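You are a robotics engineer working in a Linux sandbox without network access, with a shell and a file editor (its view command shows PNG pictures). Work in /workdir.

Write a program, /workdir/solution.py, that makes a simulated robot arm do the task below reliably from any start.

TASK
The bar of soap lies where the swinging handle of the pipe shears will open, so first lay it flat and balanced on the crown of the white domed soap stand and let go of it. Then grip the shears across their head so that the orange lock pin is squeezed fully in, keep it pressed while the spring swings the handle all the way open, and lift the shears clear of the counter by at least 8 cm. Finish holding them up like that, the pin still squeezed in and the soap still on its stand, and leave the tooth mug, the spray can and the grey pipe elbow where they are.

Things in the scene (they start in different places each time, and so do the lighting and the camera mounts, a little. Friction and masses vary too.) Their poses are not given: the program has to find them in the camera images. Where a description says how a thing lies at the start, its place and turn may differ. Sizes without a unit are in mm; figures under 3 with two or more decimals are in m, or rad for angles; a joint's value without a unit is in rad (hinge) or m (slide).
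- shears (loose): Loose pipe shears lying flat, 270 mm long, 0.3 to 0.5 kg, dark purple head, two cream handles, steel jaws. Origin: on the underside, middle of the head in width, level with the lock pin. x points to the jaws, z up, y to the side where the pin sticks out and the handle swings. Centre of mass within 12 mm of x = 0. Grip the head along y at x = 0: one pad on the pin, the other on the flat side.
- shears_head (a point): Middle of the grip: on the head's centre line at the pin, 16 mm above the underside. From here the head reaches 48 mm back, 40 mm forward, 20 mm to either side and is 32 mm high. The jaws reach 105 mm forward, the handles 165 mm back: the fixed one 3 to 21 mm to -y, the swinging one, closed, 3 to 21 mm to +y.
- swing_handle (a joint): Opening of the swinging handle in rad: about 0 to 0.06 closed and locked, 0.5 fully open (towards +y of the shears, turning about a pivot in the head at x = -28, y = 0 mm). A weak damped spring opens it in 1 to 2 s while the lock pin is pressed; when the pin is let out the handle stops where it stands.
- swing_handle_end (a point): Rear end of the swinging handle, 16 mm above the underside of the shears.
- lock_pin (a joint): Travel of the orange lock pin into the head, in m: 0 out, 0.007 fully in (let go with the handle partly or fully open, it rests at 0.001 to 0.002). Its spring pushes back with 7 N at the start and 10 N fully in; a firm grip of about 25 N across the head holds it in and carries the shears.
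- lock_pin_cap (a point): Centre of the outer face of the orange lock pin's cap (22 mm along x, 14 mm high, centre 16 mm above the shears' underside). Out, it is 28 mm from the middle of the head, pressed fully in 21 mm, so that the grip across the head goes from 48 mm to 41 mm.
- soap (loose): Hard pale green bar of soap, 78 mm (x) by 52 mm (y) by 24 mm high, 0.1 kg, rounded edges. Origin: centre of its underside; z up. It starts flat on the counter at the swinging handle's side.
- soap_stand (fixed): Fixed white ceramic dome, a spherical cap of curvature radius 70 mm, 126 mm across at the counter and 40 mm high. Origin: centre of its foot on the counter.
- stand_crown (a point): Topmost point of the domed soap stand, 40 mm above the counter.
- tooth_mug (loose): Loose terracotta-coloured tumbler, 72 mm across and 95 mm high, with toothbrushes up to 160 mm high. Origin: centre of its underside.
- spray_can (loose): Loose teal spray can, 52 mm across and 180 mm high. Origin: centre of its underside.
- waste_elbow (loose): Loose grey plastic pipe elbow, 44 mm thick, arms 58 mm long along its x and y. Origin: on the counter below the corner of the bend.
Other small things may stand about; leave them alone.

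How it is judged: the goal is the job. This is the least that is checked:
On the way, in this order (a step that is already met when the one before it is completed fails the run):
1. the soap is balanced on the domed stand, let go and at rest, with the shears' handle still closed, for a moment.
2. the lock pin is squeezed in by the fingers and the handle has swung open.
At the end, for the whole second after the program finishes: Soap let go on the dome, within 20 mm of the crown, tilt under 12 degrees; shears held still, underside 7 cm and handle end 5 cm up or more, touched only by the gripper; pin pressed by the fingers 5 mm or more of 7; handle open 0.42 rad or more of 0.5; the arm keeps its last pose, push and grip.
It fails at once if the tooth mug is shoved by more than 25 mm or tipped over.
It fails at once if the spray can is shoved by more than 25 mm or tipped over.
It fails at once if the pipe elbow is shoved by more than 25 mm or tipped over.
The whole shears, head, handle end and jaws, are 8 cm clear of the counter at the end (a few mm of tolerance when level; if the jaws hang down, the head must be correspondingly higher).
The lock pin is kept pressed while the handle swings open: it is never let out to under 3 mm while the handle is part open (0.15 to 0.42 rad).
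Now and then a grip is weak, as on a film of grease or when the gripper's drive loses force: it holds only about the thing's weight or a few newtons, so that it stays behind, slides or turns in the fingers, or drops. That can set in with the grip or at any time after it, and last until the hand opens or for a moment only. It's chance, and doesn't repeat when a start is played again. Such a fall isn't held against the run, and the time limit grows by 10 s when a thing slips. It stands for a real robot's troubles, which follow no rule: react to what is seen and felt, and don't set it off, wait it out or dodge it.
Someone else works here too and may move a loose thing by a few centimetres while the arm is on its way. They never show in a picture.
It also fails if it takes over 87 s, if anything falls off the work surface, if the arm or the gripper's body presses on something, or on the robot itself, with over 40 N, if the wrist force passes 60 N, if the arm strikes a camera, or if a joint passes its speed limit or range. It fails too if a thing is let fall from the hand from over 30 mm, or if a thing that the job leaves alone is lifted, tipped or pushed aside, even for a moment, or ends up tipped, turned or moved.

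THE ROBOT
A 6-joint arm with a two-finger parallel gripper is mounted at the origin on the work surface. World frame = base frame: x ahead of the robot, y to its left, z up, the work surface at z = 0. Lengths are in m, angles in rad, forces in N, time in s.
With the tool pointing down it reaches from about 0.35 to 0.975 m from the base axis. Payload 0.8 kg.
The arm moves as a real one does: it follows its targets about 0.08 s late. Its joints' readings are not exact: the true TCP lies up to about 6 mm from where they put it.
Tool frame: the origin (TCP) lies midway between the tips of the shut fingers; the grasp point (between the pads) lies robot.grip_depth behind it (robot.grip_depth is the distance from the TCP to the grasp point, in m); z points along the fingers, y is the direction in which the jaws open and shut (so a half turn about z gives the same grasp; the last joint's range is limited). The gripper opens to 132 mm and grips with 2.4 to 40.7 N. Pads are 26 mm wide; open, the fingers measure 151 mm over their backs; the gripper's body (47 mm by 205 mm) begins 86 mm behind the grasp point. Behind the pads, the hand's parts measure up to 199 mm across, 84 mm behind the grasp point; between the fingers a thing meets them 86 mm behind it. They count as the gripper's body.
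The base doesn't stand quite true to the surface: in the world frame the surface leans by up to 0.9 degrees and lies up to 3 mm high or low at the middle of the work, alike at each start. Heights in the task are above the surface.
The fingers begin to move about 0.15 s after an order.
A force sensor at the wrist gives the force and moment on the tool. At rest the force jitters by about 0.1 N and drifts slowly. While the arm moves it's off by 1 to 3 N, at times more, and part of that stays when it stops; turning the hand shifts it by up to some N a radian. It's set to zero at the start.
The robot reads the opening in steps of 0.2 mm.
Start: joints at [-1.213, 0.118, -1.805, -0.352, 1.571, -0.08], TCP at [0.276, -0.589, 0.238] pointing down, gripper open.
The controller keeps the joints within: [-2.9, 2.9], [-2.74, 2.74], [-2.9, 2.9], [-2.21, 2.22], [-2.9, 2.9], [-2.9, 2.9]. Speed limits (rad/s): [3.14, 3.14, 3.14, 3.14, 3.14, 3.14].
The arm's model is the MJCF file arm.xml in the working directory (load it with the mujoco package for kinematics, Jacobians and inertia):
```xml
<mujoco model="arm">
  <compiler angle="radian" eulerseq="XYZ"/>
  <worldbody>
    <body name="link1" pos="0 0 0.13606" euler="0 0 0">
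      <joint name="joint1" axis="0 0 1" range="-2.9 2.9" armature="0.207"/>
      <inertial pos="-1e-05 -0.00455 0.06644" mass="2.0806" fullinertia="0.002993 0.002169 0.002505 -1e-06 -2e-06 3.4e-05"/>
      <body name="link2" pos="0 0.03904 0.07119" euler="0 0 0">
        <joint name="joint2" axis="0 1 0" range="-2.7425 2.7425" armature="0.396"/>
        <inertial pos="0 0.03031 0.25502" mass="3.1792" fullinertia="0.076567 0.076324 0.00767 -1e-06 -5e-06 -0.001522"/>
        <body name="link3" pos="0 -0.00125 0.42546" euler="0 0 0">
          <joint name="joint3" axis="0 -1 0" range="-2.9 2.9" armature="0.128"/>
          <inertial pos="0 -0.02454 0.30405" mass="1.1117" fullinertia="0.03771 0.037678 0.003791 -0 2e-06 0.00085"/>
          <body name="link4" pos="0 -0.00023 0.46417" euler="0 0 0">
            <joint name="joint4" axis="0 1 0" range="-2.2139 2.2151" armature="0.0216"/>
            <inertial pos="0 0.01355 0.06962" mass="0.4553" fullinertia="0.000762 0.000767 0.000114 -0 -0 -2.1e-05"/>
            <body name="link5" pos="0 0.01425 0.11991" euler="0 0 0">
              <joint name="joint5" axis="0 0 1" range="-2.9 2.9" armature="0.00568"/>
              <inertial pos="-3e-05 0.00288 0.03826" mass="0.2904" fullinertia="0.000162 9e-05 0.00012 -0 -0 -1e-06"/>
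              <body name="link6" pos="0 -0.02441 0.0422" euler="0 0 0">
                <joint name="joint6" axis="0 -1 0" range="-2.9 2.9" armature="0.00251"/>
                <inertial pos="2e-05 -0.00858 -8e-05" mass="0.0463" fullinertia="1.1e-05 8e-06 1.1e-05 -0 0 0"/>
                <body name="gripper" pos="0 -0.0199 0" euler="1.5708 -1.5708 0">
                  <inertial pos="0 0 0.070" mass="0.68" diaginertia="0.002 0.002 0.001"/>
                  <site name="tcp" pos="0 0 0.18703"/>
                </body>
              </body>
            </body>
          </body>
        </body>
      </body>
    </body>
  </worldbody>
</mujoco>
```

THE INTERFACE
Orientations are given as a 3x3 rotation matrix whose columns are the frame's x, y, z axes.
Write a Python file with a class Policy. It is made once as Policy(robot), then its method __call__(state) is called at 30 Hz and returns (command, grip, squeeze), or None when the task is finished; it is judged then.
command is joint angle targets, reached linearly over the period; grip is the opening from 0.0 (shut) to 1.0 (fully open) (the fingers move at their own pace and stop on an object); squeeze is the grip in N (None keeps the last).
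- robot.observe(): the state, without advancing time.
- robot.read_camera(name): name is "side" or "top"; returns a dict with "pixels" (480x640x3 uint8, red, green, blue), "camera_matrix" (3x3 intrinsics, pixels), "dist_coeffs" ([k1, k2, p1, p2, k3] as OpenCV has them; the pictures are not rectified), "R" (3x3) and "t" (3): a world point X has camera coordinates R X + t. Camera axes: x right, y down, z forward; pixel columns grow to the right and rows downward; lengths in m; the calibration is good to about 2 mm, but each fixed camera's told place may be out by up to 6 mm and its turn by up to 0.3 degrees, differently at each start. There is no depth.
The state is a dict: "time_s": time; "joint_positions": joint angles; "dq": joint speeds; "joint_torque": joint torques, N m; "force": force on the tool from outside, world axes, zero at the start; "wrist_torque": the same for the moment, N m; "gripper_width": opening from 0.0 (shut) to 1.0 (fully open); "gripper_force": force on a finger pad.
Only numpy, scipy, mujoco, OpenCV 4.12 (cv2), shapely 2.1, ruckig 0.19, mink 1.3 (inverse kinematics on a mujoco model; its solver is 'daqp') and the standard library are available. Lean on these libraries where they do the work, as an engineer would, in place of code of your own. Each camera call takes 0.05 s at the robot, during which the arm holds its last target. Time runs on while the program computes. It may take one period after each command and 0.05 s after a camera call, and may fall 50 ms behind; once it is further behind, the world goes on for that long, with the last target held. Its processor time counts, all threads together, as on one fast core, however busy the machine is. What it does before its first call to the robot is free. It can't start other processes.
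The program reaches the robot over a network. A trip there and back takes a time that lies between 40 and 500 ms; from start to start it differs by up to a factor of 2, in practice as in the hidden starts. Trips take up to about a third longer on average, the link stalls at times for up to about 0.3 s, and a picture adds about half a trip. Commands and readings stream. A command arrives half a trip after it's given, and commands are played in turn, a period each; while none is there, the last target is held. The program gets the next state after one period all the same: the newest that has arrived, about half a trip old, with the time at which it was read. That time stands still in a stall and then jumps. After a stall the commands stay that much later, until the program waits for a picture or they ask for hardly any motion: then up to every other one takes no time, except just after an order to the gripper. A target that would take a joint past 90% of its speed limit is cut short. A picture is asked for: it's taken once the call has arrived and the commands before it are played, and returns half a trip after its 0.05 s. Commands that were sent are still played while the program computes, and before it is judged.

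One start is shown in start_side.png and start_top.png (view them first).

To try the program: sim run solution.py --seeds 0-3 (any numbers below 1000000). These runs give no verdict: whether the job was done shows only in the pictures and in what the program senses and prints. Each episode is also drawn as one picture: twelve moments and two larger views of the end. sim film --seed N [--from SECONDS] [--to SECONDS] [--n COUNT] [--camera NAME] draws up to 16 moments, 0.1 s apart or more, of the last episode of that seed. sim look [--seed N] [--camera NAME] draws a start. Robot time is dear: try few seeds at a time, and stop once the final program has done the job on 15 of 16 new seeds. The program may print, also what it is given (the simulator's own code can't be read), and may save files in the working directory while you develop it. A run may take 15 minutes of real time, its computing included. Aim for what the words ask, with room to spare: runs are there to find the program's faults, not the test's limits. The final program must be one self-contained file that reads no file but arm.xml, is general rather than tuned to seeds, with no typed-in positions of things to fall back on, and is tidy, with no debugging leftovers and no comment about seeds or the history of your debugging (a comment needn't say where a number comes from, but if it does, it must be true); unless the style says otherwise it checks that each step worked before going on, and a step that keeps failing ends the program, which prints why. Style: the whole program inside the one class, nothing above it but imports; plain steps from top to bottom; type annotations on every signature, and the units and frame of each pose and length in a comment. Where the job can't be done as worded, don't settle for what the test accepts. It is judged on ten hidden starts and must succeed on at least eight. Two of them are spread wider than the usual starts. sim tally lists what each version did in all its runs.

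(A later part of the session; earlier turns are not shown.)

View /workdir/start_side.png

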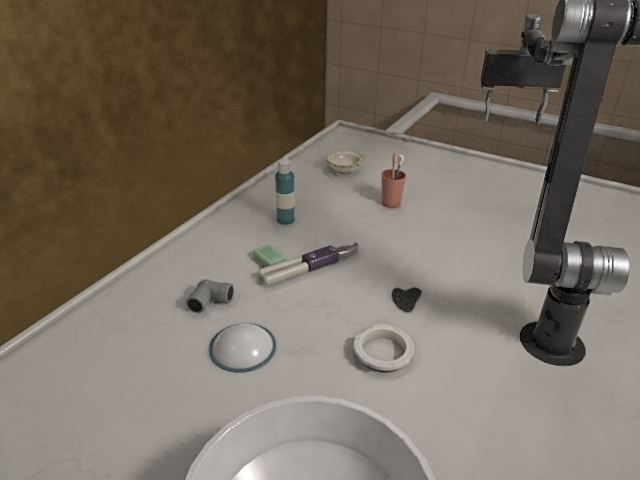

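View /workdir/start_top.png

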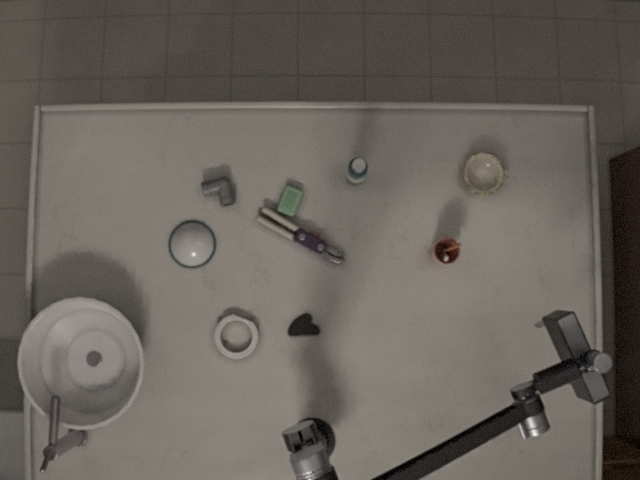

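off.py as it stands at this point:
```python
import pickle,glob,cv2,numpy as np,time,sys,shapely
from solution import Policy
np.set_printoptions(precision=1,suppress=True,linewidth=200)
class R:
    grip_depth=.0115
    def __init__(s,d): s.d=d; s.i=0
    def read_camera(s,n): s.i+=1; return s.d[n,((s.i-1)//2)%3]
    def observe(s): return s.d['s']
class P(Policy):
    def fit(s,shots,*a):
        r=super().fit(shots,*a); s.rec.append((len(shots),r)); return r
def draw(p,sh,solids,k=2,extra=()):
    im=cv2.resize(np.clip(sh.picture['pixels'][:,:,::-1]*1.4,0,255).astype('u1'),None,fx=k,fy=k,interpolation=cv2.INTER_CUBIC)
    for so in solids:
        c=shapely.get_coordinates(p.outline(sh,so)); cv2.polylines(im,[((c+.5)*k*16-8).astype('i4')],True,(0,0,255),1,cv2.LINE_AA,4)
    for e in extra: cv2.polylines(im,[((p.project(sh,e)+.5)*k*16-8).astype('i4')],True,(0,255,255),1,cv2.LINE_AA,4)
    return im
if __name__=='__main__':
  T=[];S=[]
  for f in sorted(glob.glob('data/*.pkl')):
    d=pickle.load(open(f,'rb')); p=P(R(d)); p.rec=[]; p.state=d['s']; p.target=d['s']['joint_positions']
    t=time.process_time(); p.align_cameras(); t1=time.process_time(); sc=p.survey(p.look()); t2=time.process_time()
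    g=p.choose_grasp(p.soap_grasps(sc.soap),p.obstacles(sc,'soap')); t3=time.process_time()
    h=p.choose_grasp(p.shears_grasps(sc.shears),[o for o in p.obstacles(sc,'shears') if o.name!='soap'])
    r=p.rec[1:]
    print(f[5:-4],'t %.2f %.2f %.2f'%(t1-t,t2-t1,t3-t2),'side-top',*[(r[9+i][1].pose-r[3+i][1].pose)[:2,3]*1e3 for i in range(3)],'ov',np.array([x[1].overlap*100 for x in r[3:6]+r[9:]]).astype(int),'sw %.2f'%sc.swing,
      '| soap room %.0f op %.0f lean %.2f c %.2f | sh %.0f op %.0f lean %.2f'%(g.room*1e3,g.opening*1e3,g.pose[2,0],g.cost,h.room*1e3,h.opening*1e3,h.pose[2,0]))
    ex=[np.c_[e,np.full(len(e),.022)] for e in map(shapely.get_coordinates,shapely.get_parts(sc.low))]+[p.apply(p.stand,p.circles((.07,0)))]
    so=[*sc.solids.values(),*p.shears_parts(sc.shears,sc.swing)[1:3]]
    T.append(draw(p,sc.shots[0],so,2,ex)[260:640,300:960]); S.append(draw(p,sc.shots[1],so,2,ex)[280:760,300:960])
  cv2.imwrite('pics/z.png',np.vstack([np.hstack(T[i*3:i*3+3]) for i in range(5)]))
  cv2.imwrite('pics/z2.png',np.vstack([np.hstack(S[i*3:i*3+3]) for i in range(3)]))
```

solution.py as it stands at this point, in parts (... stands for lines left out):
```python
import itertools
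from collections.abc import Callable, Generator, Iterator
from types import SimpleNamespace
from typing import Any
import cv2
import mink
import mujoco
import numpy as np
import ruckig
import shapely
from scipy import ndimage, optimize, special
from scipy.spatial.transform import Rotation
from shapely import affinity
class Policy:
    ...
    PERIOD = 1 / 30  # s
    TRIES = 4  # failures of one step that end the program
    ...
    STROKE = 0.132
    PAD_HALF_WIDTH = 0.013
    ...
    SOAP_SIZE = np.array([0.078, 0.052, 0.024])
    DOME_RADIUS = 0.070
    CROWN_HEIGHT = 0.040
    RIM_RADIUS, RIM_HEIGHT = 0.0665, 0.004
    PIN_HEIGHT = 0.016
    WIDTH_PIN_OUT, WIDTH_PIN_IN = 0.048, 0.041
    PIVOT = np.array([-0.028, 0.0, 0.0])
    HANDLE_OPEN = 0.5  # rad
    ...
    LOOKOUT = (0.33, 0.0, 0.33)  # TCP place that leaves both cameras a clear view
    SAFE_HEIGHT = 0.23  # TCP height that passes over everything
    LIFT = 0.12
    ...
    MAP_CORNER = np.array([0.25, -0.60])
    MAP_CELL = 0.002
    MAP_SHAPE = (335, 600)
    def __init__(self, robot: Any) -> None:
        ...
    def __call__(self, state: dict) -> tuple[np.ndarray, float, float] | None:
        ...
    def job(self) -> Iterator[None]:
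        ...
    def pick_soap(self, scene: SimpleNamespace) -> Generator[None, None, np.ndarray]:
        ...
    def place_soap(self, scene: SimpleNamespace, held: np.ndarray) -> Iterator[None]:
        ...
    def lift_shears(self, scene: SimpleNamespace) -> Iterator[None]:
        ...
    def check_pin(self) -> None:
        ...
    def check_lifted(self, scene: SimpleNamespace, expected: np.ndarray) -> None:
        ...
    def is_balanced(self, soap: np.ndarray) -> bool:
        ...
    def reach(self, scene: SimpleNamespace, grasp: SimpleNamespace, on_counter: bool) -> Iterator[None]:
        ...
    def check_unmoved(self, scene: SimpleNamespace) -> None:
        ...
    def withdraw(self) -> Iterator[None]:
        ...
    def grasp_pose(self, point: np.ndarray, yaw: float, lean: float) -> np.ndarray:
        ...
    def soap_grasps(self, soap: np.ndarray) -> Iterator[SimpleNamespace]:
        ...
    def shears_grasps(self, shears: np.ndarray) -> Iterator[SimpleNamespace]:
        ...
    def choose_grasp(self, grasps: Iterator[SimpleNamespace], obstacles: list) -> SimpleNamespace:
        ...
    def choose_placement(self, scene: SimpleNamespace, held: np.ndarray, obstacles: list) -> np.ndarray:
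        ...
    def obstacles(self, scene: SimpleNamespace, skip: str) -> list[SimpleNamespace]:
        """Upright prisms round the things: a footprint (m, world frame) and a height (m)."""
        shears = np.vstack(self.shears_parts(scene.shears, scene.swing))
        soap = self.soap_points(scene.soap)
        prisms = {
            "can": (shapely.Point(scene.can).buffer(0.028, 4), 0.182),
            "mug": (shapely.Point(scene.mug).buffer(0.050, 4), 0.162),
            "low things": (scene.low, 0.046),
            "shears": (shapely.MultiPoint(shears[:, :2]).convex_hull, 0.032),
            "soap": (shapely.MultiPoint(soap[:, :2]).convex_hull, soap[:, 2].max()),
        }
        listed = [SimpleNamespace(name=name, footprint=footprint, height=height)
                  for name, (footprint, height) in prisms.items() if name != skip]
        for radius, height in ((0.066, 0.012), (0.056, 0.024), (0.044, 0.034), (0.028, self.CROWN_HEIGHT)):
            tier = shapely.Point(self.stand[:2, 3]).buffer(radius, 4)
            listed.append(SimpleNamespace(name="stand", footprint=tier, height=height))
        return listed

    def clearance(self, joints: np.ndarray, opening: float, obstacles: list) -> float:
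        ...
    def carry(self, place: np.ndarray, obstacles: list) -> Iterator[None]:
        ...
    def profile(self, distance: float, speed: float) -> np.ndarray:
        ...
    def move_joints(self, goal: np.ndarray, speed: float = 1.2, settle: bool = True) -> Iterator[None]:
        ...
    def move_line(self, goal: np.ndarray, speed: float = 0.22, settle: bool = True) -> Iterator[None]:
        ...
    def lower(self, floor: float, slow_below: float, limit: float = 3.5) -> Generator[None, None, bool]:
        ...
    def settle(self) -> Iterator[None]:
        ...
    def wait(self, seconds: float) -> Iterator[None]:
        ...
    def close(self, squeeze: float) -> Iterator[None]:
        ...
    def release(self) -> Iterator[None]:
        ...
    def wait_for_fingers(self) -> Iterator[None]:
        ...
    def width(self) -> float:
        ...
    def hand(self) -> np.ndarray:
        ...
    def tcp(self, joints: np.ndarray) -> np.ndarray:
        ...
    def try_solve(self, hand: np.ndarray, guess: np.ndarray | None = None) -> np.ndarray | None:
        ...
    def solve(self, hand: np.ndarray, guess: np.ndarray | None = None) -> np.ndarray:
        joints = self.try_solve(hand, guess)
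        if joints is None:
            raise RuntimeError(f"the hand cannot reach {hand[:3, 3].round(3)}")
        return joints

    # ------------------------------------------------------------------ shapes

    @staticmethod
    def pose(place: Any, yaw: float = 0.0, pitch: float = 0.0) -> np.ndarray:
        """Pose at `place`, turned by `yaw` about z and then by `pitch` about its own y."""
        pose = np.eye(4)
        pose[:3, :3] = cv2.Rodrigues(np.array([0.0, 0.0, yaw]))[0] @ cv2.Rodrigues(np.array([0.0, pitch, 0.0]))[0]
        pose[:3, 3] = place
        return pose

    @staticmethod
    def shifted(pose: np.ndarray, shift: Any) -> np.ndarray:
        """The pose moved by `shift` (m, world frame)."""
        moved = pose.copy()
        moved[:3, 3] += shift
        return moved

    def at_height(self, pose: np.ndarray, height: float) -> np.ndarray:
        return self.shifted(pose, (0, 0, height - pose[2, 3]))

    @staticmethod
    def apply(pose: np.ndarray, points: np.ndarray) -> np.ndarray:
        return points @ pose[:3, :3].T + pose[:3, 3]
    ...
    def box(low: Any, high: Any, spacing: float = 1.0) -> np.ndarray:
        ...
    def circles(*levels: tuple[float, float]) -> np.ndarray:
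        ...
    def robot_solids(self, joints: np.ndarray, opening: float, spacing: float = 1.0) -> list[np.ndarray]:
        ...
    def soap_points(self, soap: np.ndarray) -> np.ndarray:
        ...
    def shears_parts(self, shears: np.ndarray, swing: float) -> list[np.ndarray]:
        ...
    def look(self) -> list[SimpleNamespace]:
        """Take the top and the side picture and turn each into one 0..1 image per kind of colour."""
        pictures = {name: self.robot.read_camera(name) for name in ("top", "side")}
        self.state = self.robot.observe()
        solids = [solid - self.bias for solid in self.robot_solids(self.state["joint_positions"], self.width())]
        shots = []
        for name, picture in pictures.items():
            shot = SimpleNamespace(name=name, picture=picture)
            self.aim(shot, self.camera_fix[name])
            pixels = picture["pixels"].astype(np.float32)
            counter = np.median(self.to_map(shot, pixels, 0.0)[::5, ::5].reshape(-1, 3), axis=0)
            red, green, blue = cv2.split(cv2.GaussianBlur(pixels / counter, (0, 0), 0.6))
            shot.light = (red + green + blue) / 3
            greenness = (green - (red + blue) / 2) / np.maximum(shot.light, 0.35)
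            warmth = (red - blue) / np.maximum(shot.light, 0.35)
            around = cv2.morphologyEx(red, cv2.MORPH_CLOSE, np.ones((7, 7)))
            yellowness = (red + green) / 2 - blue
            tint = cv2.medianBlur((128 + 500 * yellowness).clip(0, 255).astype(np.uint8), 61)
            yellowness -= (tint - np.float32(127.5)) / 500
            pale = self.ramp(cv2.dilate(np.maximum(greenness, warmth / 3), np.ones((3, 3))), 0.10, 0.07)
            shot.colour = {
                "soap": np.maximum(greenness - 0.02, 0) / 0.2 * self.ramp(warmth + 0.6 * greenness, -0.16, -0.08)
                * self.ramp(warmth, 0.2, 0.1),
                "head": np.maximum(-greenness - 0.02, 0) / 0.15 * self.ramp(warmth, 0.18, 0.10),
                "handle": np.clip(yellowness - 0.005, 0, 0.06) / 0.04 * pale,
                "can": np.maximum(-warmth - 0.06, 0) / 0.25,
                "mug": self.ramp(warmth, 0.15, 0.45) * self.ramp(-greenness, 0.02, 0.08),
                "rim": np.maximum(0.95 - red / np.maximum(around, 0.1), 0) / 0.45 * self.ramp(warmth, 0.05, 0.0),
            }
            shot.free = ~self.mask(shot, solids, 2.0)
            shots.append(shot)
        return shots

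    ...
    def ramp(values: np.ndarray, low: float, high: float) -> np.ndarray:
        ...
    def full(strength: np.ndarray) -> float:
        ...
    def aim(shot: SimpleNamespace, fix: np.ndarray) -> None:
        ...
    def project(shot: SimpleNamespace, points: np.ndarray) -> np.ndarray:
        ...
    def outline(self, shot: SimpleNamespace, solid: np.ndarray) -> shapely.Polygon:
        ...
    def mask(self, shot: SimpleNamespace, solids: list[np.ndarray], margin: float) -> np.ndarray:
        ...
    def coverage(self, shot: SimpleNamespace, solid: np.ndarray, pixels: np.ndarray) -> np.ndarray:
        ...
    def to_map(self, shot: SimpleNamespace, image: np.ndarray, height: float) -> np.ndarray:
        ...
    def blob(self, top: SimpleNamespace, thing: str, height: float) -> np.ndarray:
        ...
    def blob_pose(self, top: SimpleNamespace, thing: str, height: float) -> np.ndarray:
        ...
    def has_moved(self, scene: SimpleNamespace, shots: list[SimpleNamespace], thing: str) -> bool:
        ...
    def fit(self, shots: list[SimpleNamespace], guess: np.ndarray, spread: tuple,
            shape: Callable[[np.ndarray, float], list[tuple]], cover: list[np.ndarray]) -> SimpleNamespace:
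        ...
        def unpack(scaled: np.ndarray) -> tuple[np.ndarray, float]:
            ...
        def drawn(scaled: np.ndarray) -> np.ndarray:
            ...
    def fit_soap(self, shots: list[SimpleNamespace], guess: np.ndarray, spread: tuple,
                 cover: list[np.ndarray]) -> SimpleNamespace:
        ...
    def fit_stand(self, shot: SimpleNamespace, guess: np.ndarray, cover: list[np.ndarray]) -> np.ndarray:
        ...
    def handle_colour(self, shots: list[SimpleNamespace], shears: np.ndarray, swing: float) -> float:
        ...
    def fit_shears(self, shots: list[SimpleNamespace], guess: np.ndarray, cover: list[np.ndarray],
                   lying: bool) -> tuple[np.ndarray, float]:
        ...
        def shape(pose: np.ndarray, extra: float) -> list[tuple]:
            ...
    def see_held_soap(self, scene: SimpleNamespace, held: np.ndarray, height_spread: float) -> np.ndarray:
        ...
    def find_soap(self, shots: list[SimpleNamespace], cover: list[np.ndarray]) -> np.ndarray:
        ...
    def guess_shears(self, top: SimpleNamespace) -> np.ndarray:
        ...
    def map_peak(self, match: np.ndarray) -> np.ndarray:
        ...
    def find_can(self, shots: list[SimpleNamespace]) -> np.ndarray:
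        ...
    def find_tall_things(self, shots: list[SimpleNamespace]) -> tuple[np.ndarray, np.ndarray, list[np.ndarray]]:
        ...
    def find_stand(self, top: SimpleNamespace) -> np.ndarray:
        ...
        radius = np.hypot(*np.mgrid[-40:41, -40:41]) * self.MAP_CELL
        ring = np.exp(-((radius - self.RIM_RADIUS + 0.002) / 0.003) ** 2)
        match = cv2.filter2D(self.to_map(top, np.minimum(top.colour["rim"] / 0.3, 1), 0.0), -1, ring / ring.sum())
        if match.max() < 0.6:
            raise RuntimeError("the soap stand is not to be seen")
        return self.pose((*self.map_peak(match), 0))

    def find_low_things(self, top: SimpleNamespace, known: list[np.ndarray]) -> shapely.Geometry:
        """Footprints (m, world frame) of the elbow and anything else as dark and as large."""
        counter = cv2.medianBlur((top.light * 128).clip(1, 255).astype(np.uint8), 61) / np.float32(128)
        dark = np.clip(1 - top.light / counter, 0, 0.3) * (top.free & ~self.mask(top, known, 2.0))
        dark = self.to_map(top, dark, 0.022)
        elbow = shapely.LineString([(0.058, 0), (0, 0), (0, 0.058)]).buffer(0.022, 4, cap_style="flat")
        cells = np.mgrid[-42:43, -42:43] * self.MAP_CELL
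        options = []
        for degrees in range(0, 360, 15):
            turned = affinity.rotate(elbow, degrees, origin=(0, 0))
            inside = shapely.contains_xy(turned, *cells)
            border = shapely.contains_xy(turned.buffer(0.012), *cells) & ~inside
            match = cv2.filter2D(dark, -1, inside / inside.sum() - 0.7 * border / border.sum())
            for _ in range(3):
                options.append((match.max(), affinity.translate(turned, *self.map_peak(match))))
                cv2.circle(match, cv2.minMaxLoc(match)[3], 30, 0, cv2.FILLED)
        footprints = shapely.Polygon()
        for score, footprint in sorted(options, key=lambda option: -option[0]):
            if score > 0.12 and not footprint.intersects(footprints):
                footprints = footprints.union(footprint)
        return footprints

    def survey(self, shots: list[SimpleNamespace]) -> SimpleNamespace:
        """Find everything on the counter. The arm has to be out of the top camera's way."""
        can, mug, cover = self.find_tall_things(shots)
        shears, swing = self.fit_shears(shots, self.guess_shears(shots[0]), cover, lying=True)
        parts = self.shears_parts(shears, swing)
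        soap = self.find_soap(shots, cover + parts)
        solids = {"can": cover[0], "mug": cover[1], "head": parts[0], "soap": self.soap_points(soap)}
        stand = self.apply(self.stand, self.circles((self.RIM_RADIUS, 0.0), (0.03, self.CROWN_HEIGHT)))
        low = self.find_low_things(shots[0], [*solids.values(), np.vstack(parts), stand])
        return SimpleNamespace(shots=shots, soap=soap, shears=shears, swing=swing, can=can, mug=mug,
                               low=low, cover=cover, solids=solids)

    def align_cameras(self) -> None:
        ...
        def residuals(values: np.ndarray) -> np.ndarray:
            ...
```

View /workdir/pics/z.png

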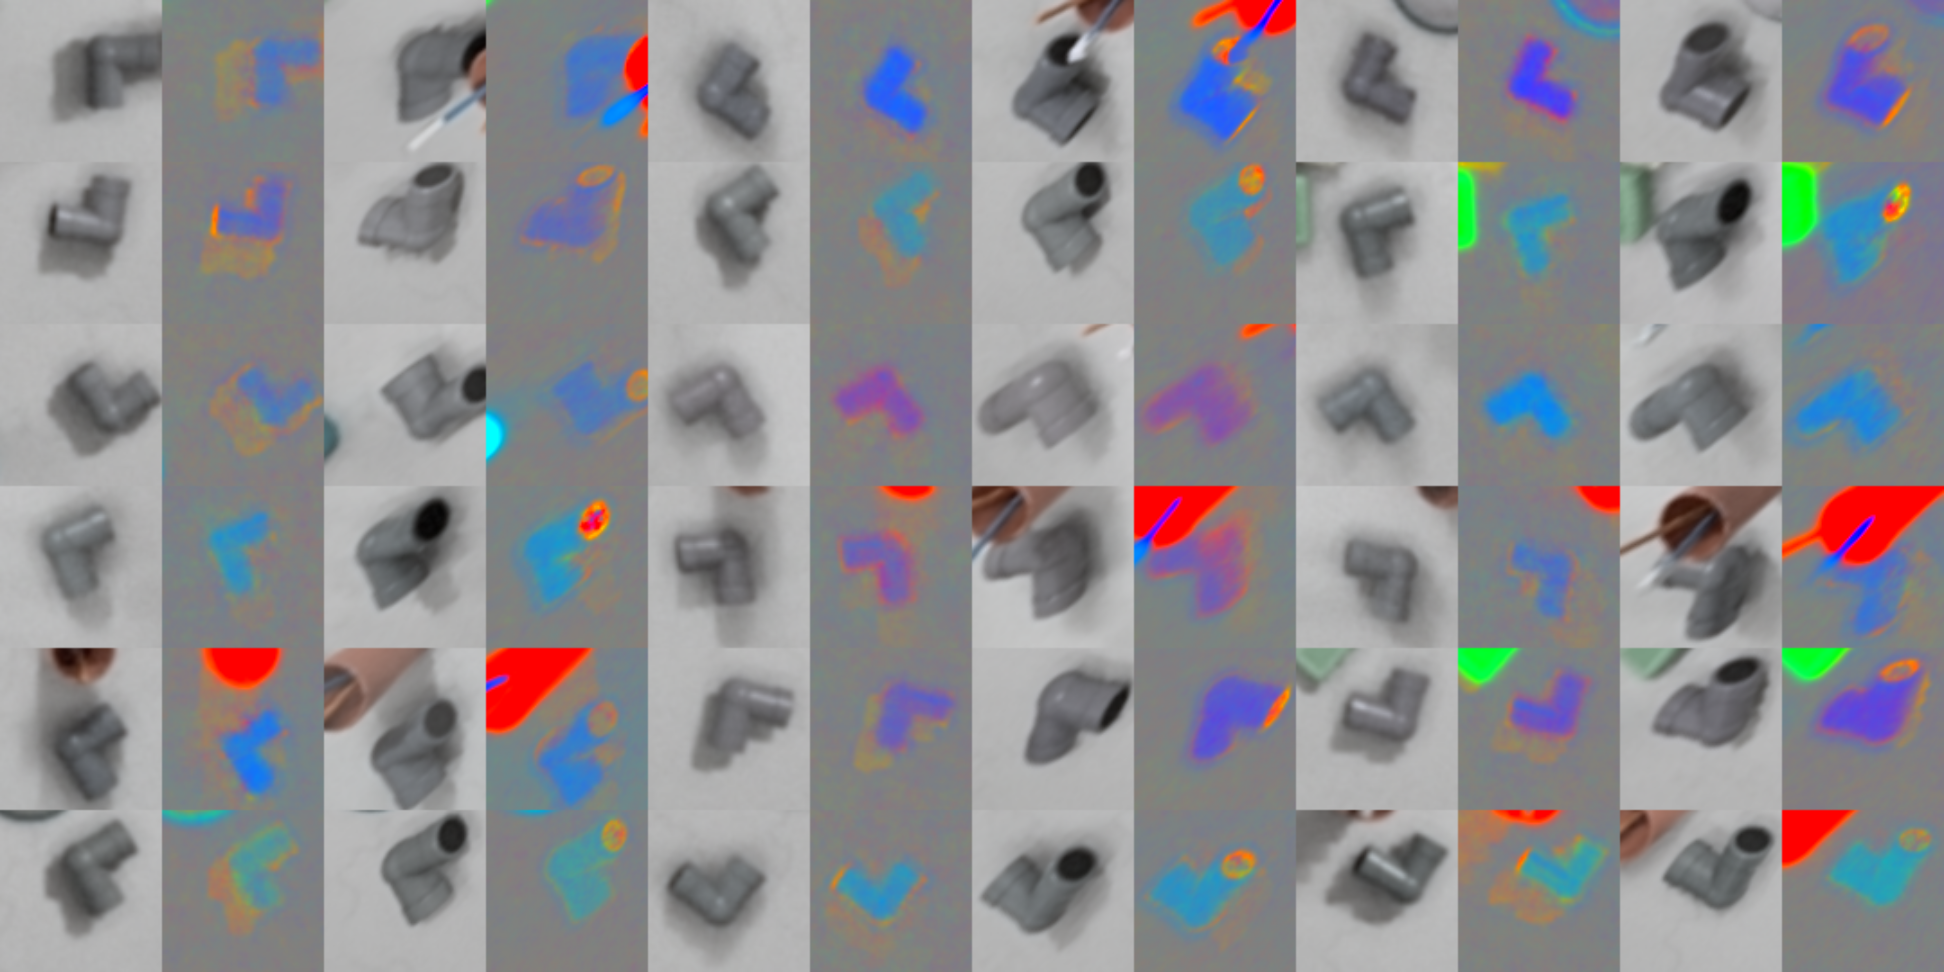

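```bash
cd /workdir; python - <<'E'
s=open('solution.py').read()
a=s.index('    def find_low_things'); b=s.index('    def survey')
s=s[:a]+'''    def find_elbow(self, top: SimpleNamespace, known: list[np.ndarray]) -> shapely.Polygon:
        """Footprint (m, world frame) of the best match of a bluish grey L outside the `known` solids."""
        grey = self.to_map(top, top.colour["elbow"] * (top.free & ~self.mask(top, known, 2.0)), 0.022)
        elbow = shapely.LineString([(0.058, 0), (0, 0), (0, 0.058)]).buffer(0.022, 4, cap_style="flat")
        cells = np.mgrid[-32:33, -32:33] * self.MAP_CELL
        options = []
        for degrees in range(0, 360, 15):
            turned = affinity.rotate(elbow, degrees, origin=(0, 0))
            match = cv2.filter2D(grey, -1, shapely.contains_xy(turned.buffer(-0.003), *cells).astype(np.float32))
            options.append((match.max(), affinity.translate(turned, *self.map_peak(match))))
        return max(options, key=lambda option: option[0])[1]

'''+s[b:]
s=s.replace("low = self.find_low_things(","elbow = self.find_elbow(").replace("low=low","elbow=elbow").replace('"low things": (scene.low, 0.046)','"elbow": (scene.elbow, 0.046)')
a=s.index('            yellowness = (red'); b=s.index('            pale =')
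s=s[:a]+'''            yellowness = self.stand_out((red + green) / 2 - blue, 500)
            blueness = np.maximum(-yellowness, self.stand_out(blue - red, 500))
'''+s[b:]
s=s.replace('''                "rim": np''','''                "elbow": self.ramp(blueness, 0.002, 0.015) * self.ramp(self.stand_out(light, 100), -0.04, -0.15),
                "rim": np''').replace("shot.light","light")
s=s.replace('''    @staticmethod
    def full(''','''    @staticmethod
    def stand_out(image: np.ndarray, gain: float) -> np.ndarray:
        """An image less its local median; `gain` scales its values to whole steps within +-127."""
        median = cv2.medianBlur((128 + gain * image).clip(0, 255).astype(np.uint8), 61)
        return image - (median - np.float32(127.5)) / gain

    @staticmethod
    def full(''')
open('solution.py','w').write(s)
E
sed -i 's/sc.low/sc.elbow/; s/T\[i\*3:i\*3+3\]) for i in range(5)\]))/T[i*3:i*3+3]) for i in range(6)])[::1])/' off.py; OMP_NUM_THREADS=1 OPENBLAS_NUM_THREADS=1 python off.py | cut -c1-28,100-
cat > tail.py <<'E'


import pickle as _pk, time as _tm
_Base = Policy
class Policy(_Base):
    def __init__(s, robot):
        super().__init__(robot); s.log=[]; s.shotlog=[]; s.ev=[]
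    def say(s,*a):
        np.set_printoptions(precision=1,suppress=True,linewidth=200); print('%.1f'%s.state['time_s'],*a)
    def __call__(s, st):
        try: r=super().__call__(st)
        except Exception:
            import traceback; print(traceback.format_exc()); r=None
        s.log.append((st,s.target.copy(),s.opening,s.squeeze))
        if r is None:
            key=int(abs(s.shotlog[0][1]['top']['t'][0])*1e7); s.say('end key',key)
            _pk.dump((s.log,s.shotlog,s.ev,s.camera_fix,s.stand),open('/workdir/runs/r%d.pk'%key,'wb'))
        return r
    def look(s):
        sh=super().look(); s.shotlog.append((s.state,{x.name:x.picture for x in sh},s.bias.copy())); return sh
    def fit(s,shots,guess,spread,shape,cover):
        r=super().fit(shots,guess,spread,shape,cover); s.last=r; s.lastguess=guess
        s.ev.append((len(s.shotlog)-1,[x for p in shape(r.pose,r.extra) for x in p[1]],shape(r.pose,r.extra)[0][0])); return r
    def survey(s,shots):
        sc=super().survey(shots); s.say('survey soap-crown',(sc.soap[:3,3]-s.stand[:3,3]-(0,0,.052))*1e3,'tilt %.1f ov %.2f swing %.2f'%(np.degrees(np.arccos(abs(sc.soap[2,2]))),s.last.overlap,sc.swing),'shears',sc.shears[:2,3]*1e3); return sc
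    def choose_grasp(s,*a):
        g=super().choose_grasp(*a); s.say('grasp room %.0f open %.0f lean %.2f cost %.2f'%(g.room*1e3,g.opening*1e3,g.pose[2,0],g.cost)); return g
    def see_held_soap(s,*a,**k):
        r=super().see_held_soap(*a,**k); P=s.last.pose; s.say('held: fit-guess',(P-s.lastguess)[:3,3]*1e3,'off crown',(P[:3,3]-s.stand[:3,3]-(0,0,.052))*1e3,'tilt %.1f ov %.2f px %d'%(np.degrees(np.arccos(min(1,abs(P[2,2])))),s.last.overlap,s.last.pixels),'bias',s.bias*1e3); return r
    def close(s,f):
        yield from super().close(f); s.say('closed',f,'w %.1f f %.1f'%(s.width()*1e3,s.state['gripper_force']),'bias',s.bias*1e3)
    def fit_shears(s,shots,guess,cover,lying):
        try: return super().fit_shears(shots,guess,cover,lying)
        finally:
            if s.opening==0: s.say('shears d',(s.last.pose-guess)[:3,3]*1e3,'pitch %.1f ov %.2f px %d w %.1f'%(np.degrees(s.last.pose[2,0]),s.last.overlap,s.last.pixels,s.width()*1e3),'swing %.2f'%(max(np.linspace(0,.5,11),key=lambda a:s.handle_colour(shots,guess,a))+s.last.extra),'F',s.state['force'])
E
mkdir -p runs; cat > go.sh <<'E'
cat solution.py tail.py > dev.py; sim run dev.py --seeds $1
E
sh go.sh 0-1
```

View /workdir/pics/z.png

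```text
p00 t 0.37 0.49 0.01 side-tow 0.04 | soap room 20 op 92 lean -0.00 c 0.00 | sh 20 op 88 lean -0.00
p01 t 0.47 0.57 0.09 side-tow -0.04 | soap room 20 op 92 lean 0.56 c 0.18 | sh 20 op 88 lean -0.00
q125739 t 0.45 0.61 0.01 sid1] sw 0.01 | soap room 20 op 92 lean -0.00 c 0.00 | sh 20 op 88 lean -0.00
q157198 t 0.51 0.63 0.01 sid 88] sw 0.08 | soap room 20 op 92 lean -0.00 c 0.00 | sh 20 op 88 lean -0.00
q16562 t 0.45 0.53 0.01 side] sw 0.05 | soap room 20 op 92 lean -0.00 c 0.00 | sh 20 op 88 lean -0.00
seed 0: ran (43.3 s, 2.5 s of it while the program computed)
  peaks (forces smoothed over 0.04 s; joint_speed as a share of its limit): {'wrist_N': 8.53, 'joint_speed': 0.71}
  printed:
    1.0 survey soap-crown [206.1 239.4 -40. ] tilt 0.0 ov 0.89 swing 0.01 shears [ 549.7 -106. ]
    1.0 grasp room 20 open 92 lean 0.56 cost 0.18
    11.5 closed 25.0 w 51.8 f 24.9 bias [0.  0.  4.4]
    12.7 held: fit-guess [1.6 3.1 4. ] off crown [208.  243.4  13.7] tilt 0.2 ov 0.93 px 471 bias [0.  0.  4.4]
    18.0 held: fit-guess [-1.2  4.1  0.5] off crown [-0.8  4.5 14.6] tilt 0.0 ov 0.90 px 793 bias [-1.7 -3.   4.4]
    22.0 held: fit-guess [-1.   4.8 -0.4] off crown [ 1.1 -0.  -0.5] tilt 0.4 ov 0.90 px 783 bias [-1.7 -3.   2.9]
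    26.9 survey soap-crown [-5.3 -1.  -2. ] tilt 6.2 ov 0.92 swing -0.01 shears [ 549.8 -106. ]
    26.9 grasp room 20 open 88 lean -0.00 cost 0.00
    37.3 closed 5.0 w 48.0 f 5.0 bias [-1.7 -3.   4.9]
    37.8 closed 38.0 w 40.5 f 37.9 bias [-1.7 -3.   4.9]
    39.1 shears d [ 1.5 -1.9  0. ] pitch 0.0 ov 0.71 px 1791 w 40.5 swing 0.49 F [-1.5 -1.4 -1.2]
    41.8 shears d [ 1.3 -1.4 -0.2] pitch 0.4 ov 0.74 px 1997 w 40.5 swing 0.51 F [-1.6 -1.4 -4.5]
    Done: the soap is on its stand and the shears are held up, open.
    41.8 end key 256702
seed 1: ran (40.65 s, 2.27 s of it while the program computed)
  peaks (forces smoothed over 0.04 s; joint_speed as a share of its limit): {'wrist_N': 10.3, 'joint_speed': 0.66}
  printed:
    0.9 survey soap-crown [ 18.6 350.  -40. ] tilt 0.0 ov 0.91 swing 0.03 shears [ 495.9 -119.6]
    0.9 grasp room 20 open 92 lean -0.00 cost 0.00
    11.3 closed 25.0 w 51.8 f 24.9 bias [0.  0.  5.5]
    12.6 held: fit-guess [ 3.4  1.5 -2.1] off crown [ 21.9 349.5   7.8] tilt 0.7 ov 0.88 px 238 bias [0.  0.  5.5]
    16.8 held: fit-guess [-1.1  1.7 -0.8] off crown [-1.1  1.5 13.4] tilt 0.1 ov 0.92 px 392 bias [ 0.1 -1.   5.5]
    21.1 held: fit-guess [-0.5  3.1 -0.4] off crown [ 1.2  0.7 -0.4] tilt 0.1 ov 0.92 px 401 bias [ 0.1 -1.   3.9]
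    25.3 survey soap-crown [-0.3  3.7 -1.5] tilt 3.7 ov 0.92 swing 0.04 shears [ 496.  -119.6]
    25.3 grasp room 20 open 88 lean -0.00 cost 0.00
    34.6 closed 5.0 w 48.0 f 5.0 bias [ 0.1 -1.   4.9]
    35.1 closed 38.0 w 40.5 f 37.9 bias [ 0.1 -1.   4.9]
    36.4 shears d [ 3.  -0.2  0. ] pitch 0.0 ov 0.77 px 1646 w 40.5 swing 0.51 F [-0.7 -0.1  0.6]
    39.1 shears d [-0.4  0.3 -0.9] pitch -2.2 ov 0.84 px 1758 w 40.3 swing 0.49 F [-0.2 -0.  -4.8]
    Done: the soap is on its stand and the shears are held up, open.
    39.1 end key 344987
seed 0 drawn, picture: /workdir/pics/film_21_0.png
seed 1 drawn, picture: /workdir/pics/film_21_1.png
2 run
Traceback (most recent call last):
  File "/workdir/off.py", line 23, in <module>
    g=p.choose_grasp(p.soap_grasps(sc.soap),p.obstacles(sc,'soap')); t3=time.process_time()
  File "/workdir/solution.py", line 293, in choose_grasp
    raise RuntimeError("there is no room for the hand")
RuntimeError: there is no room for the hand
```

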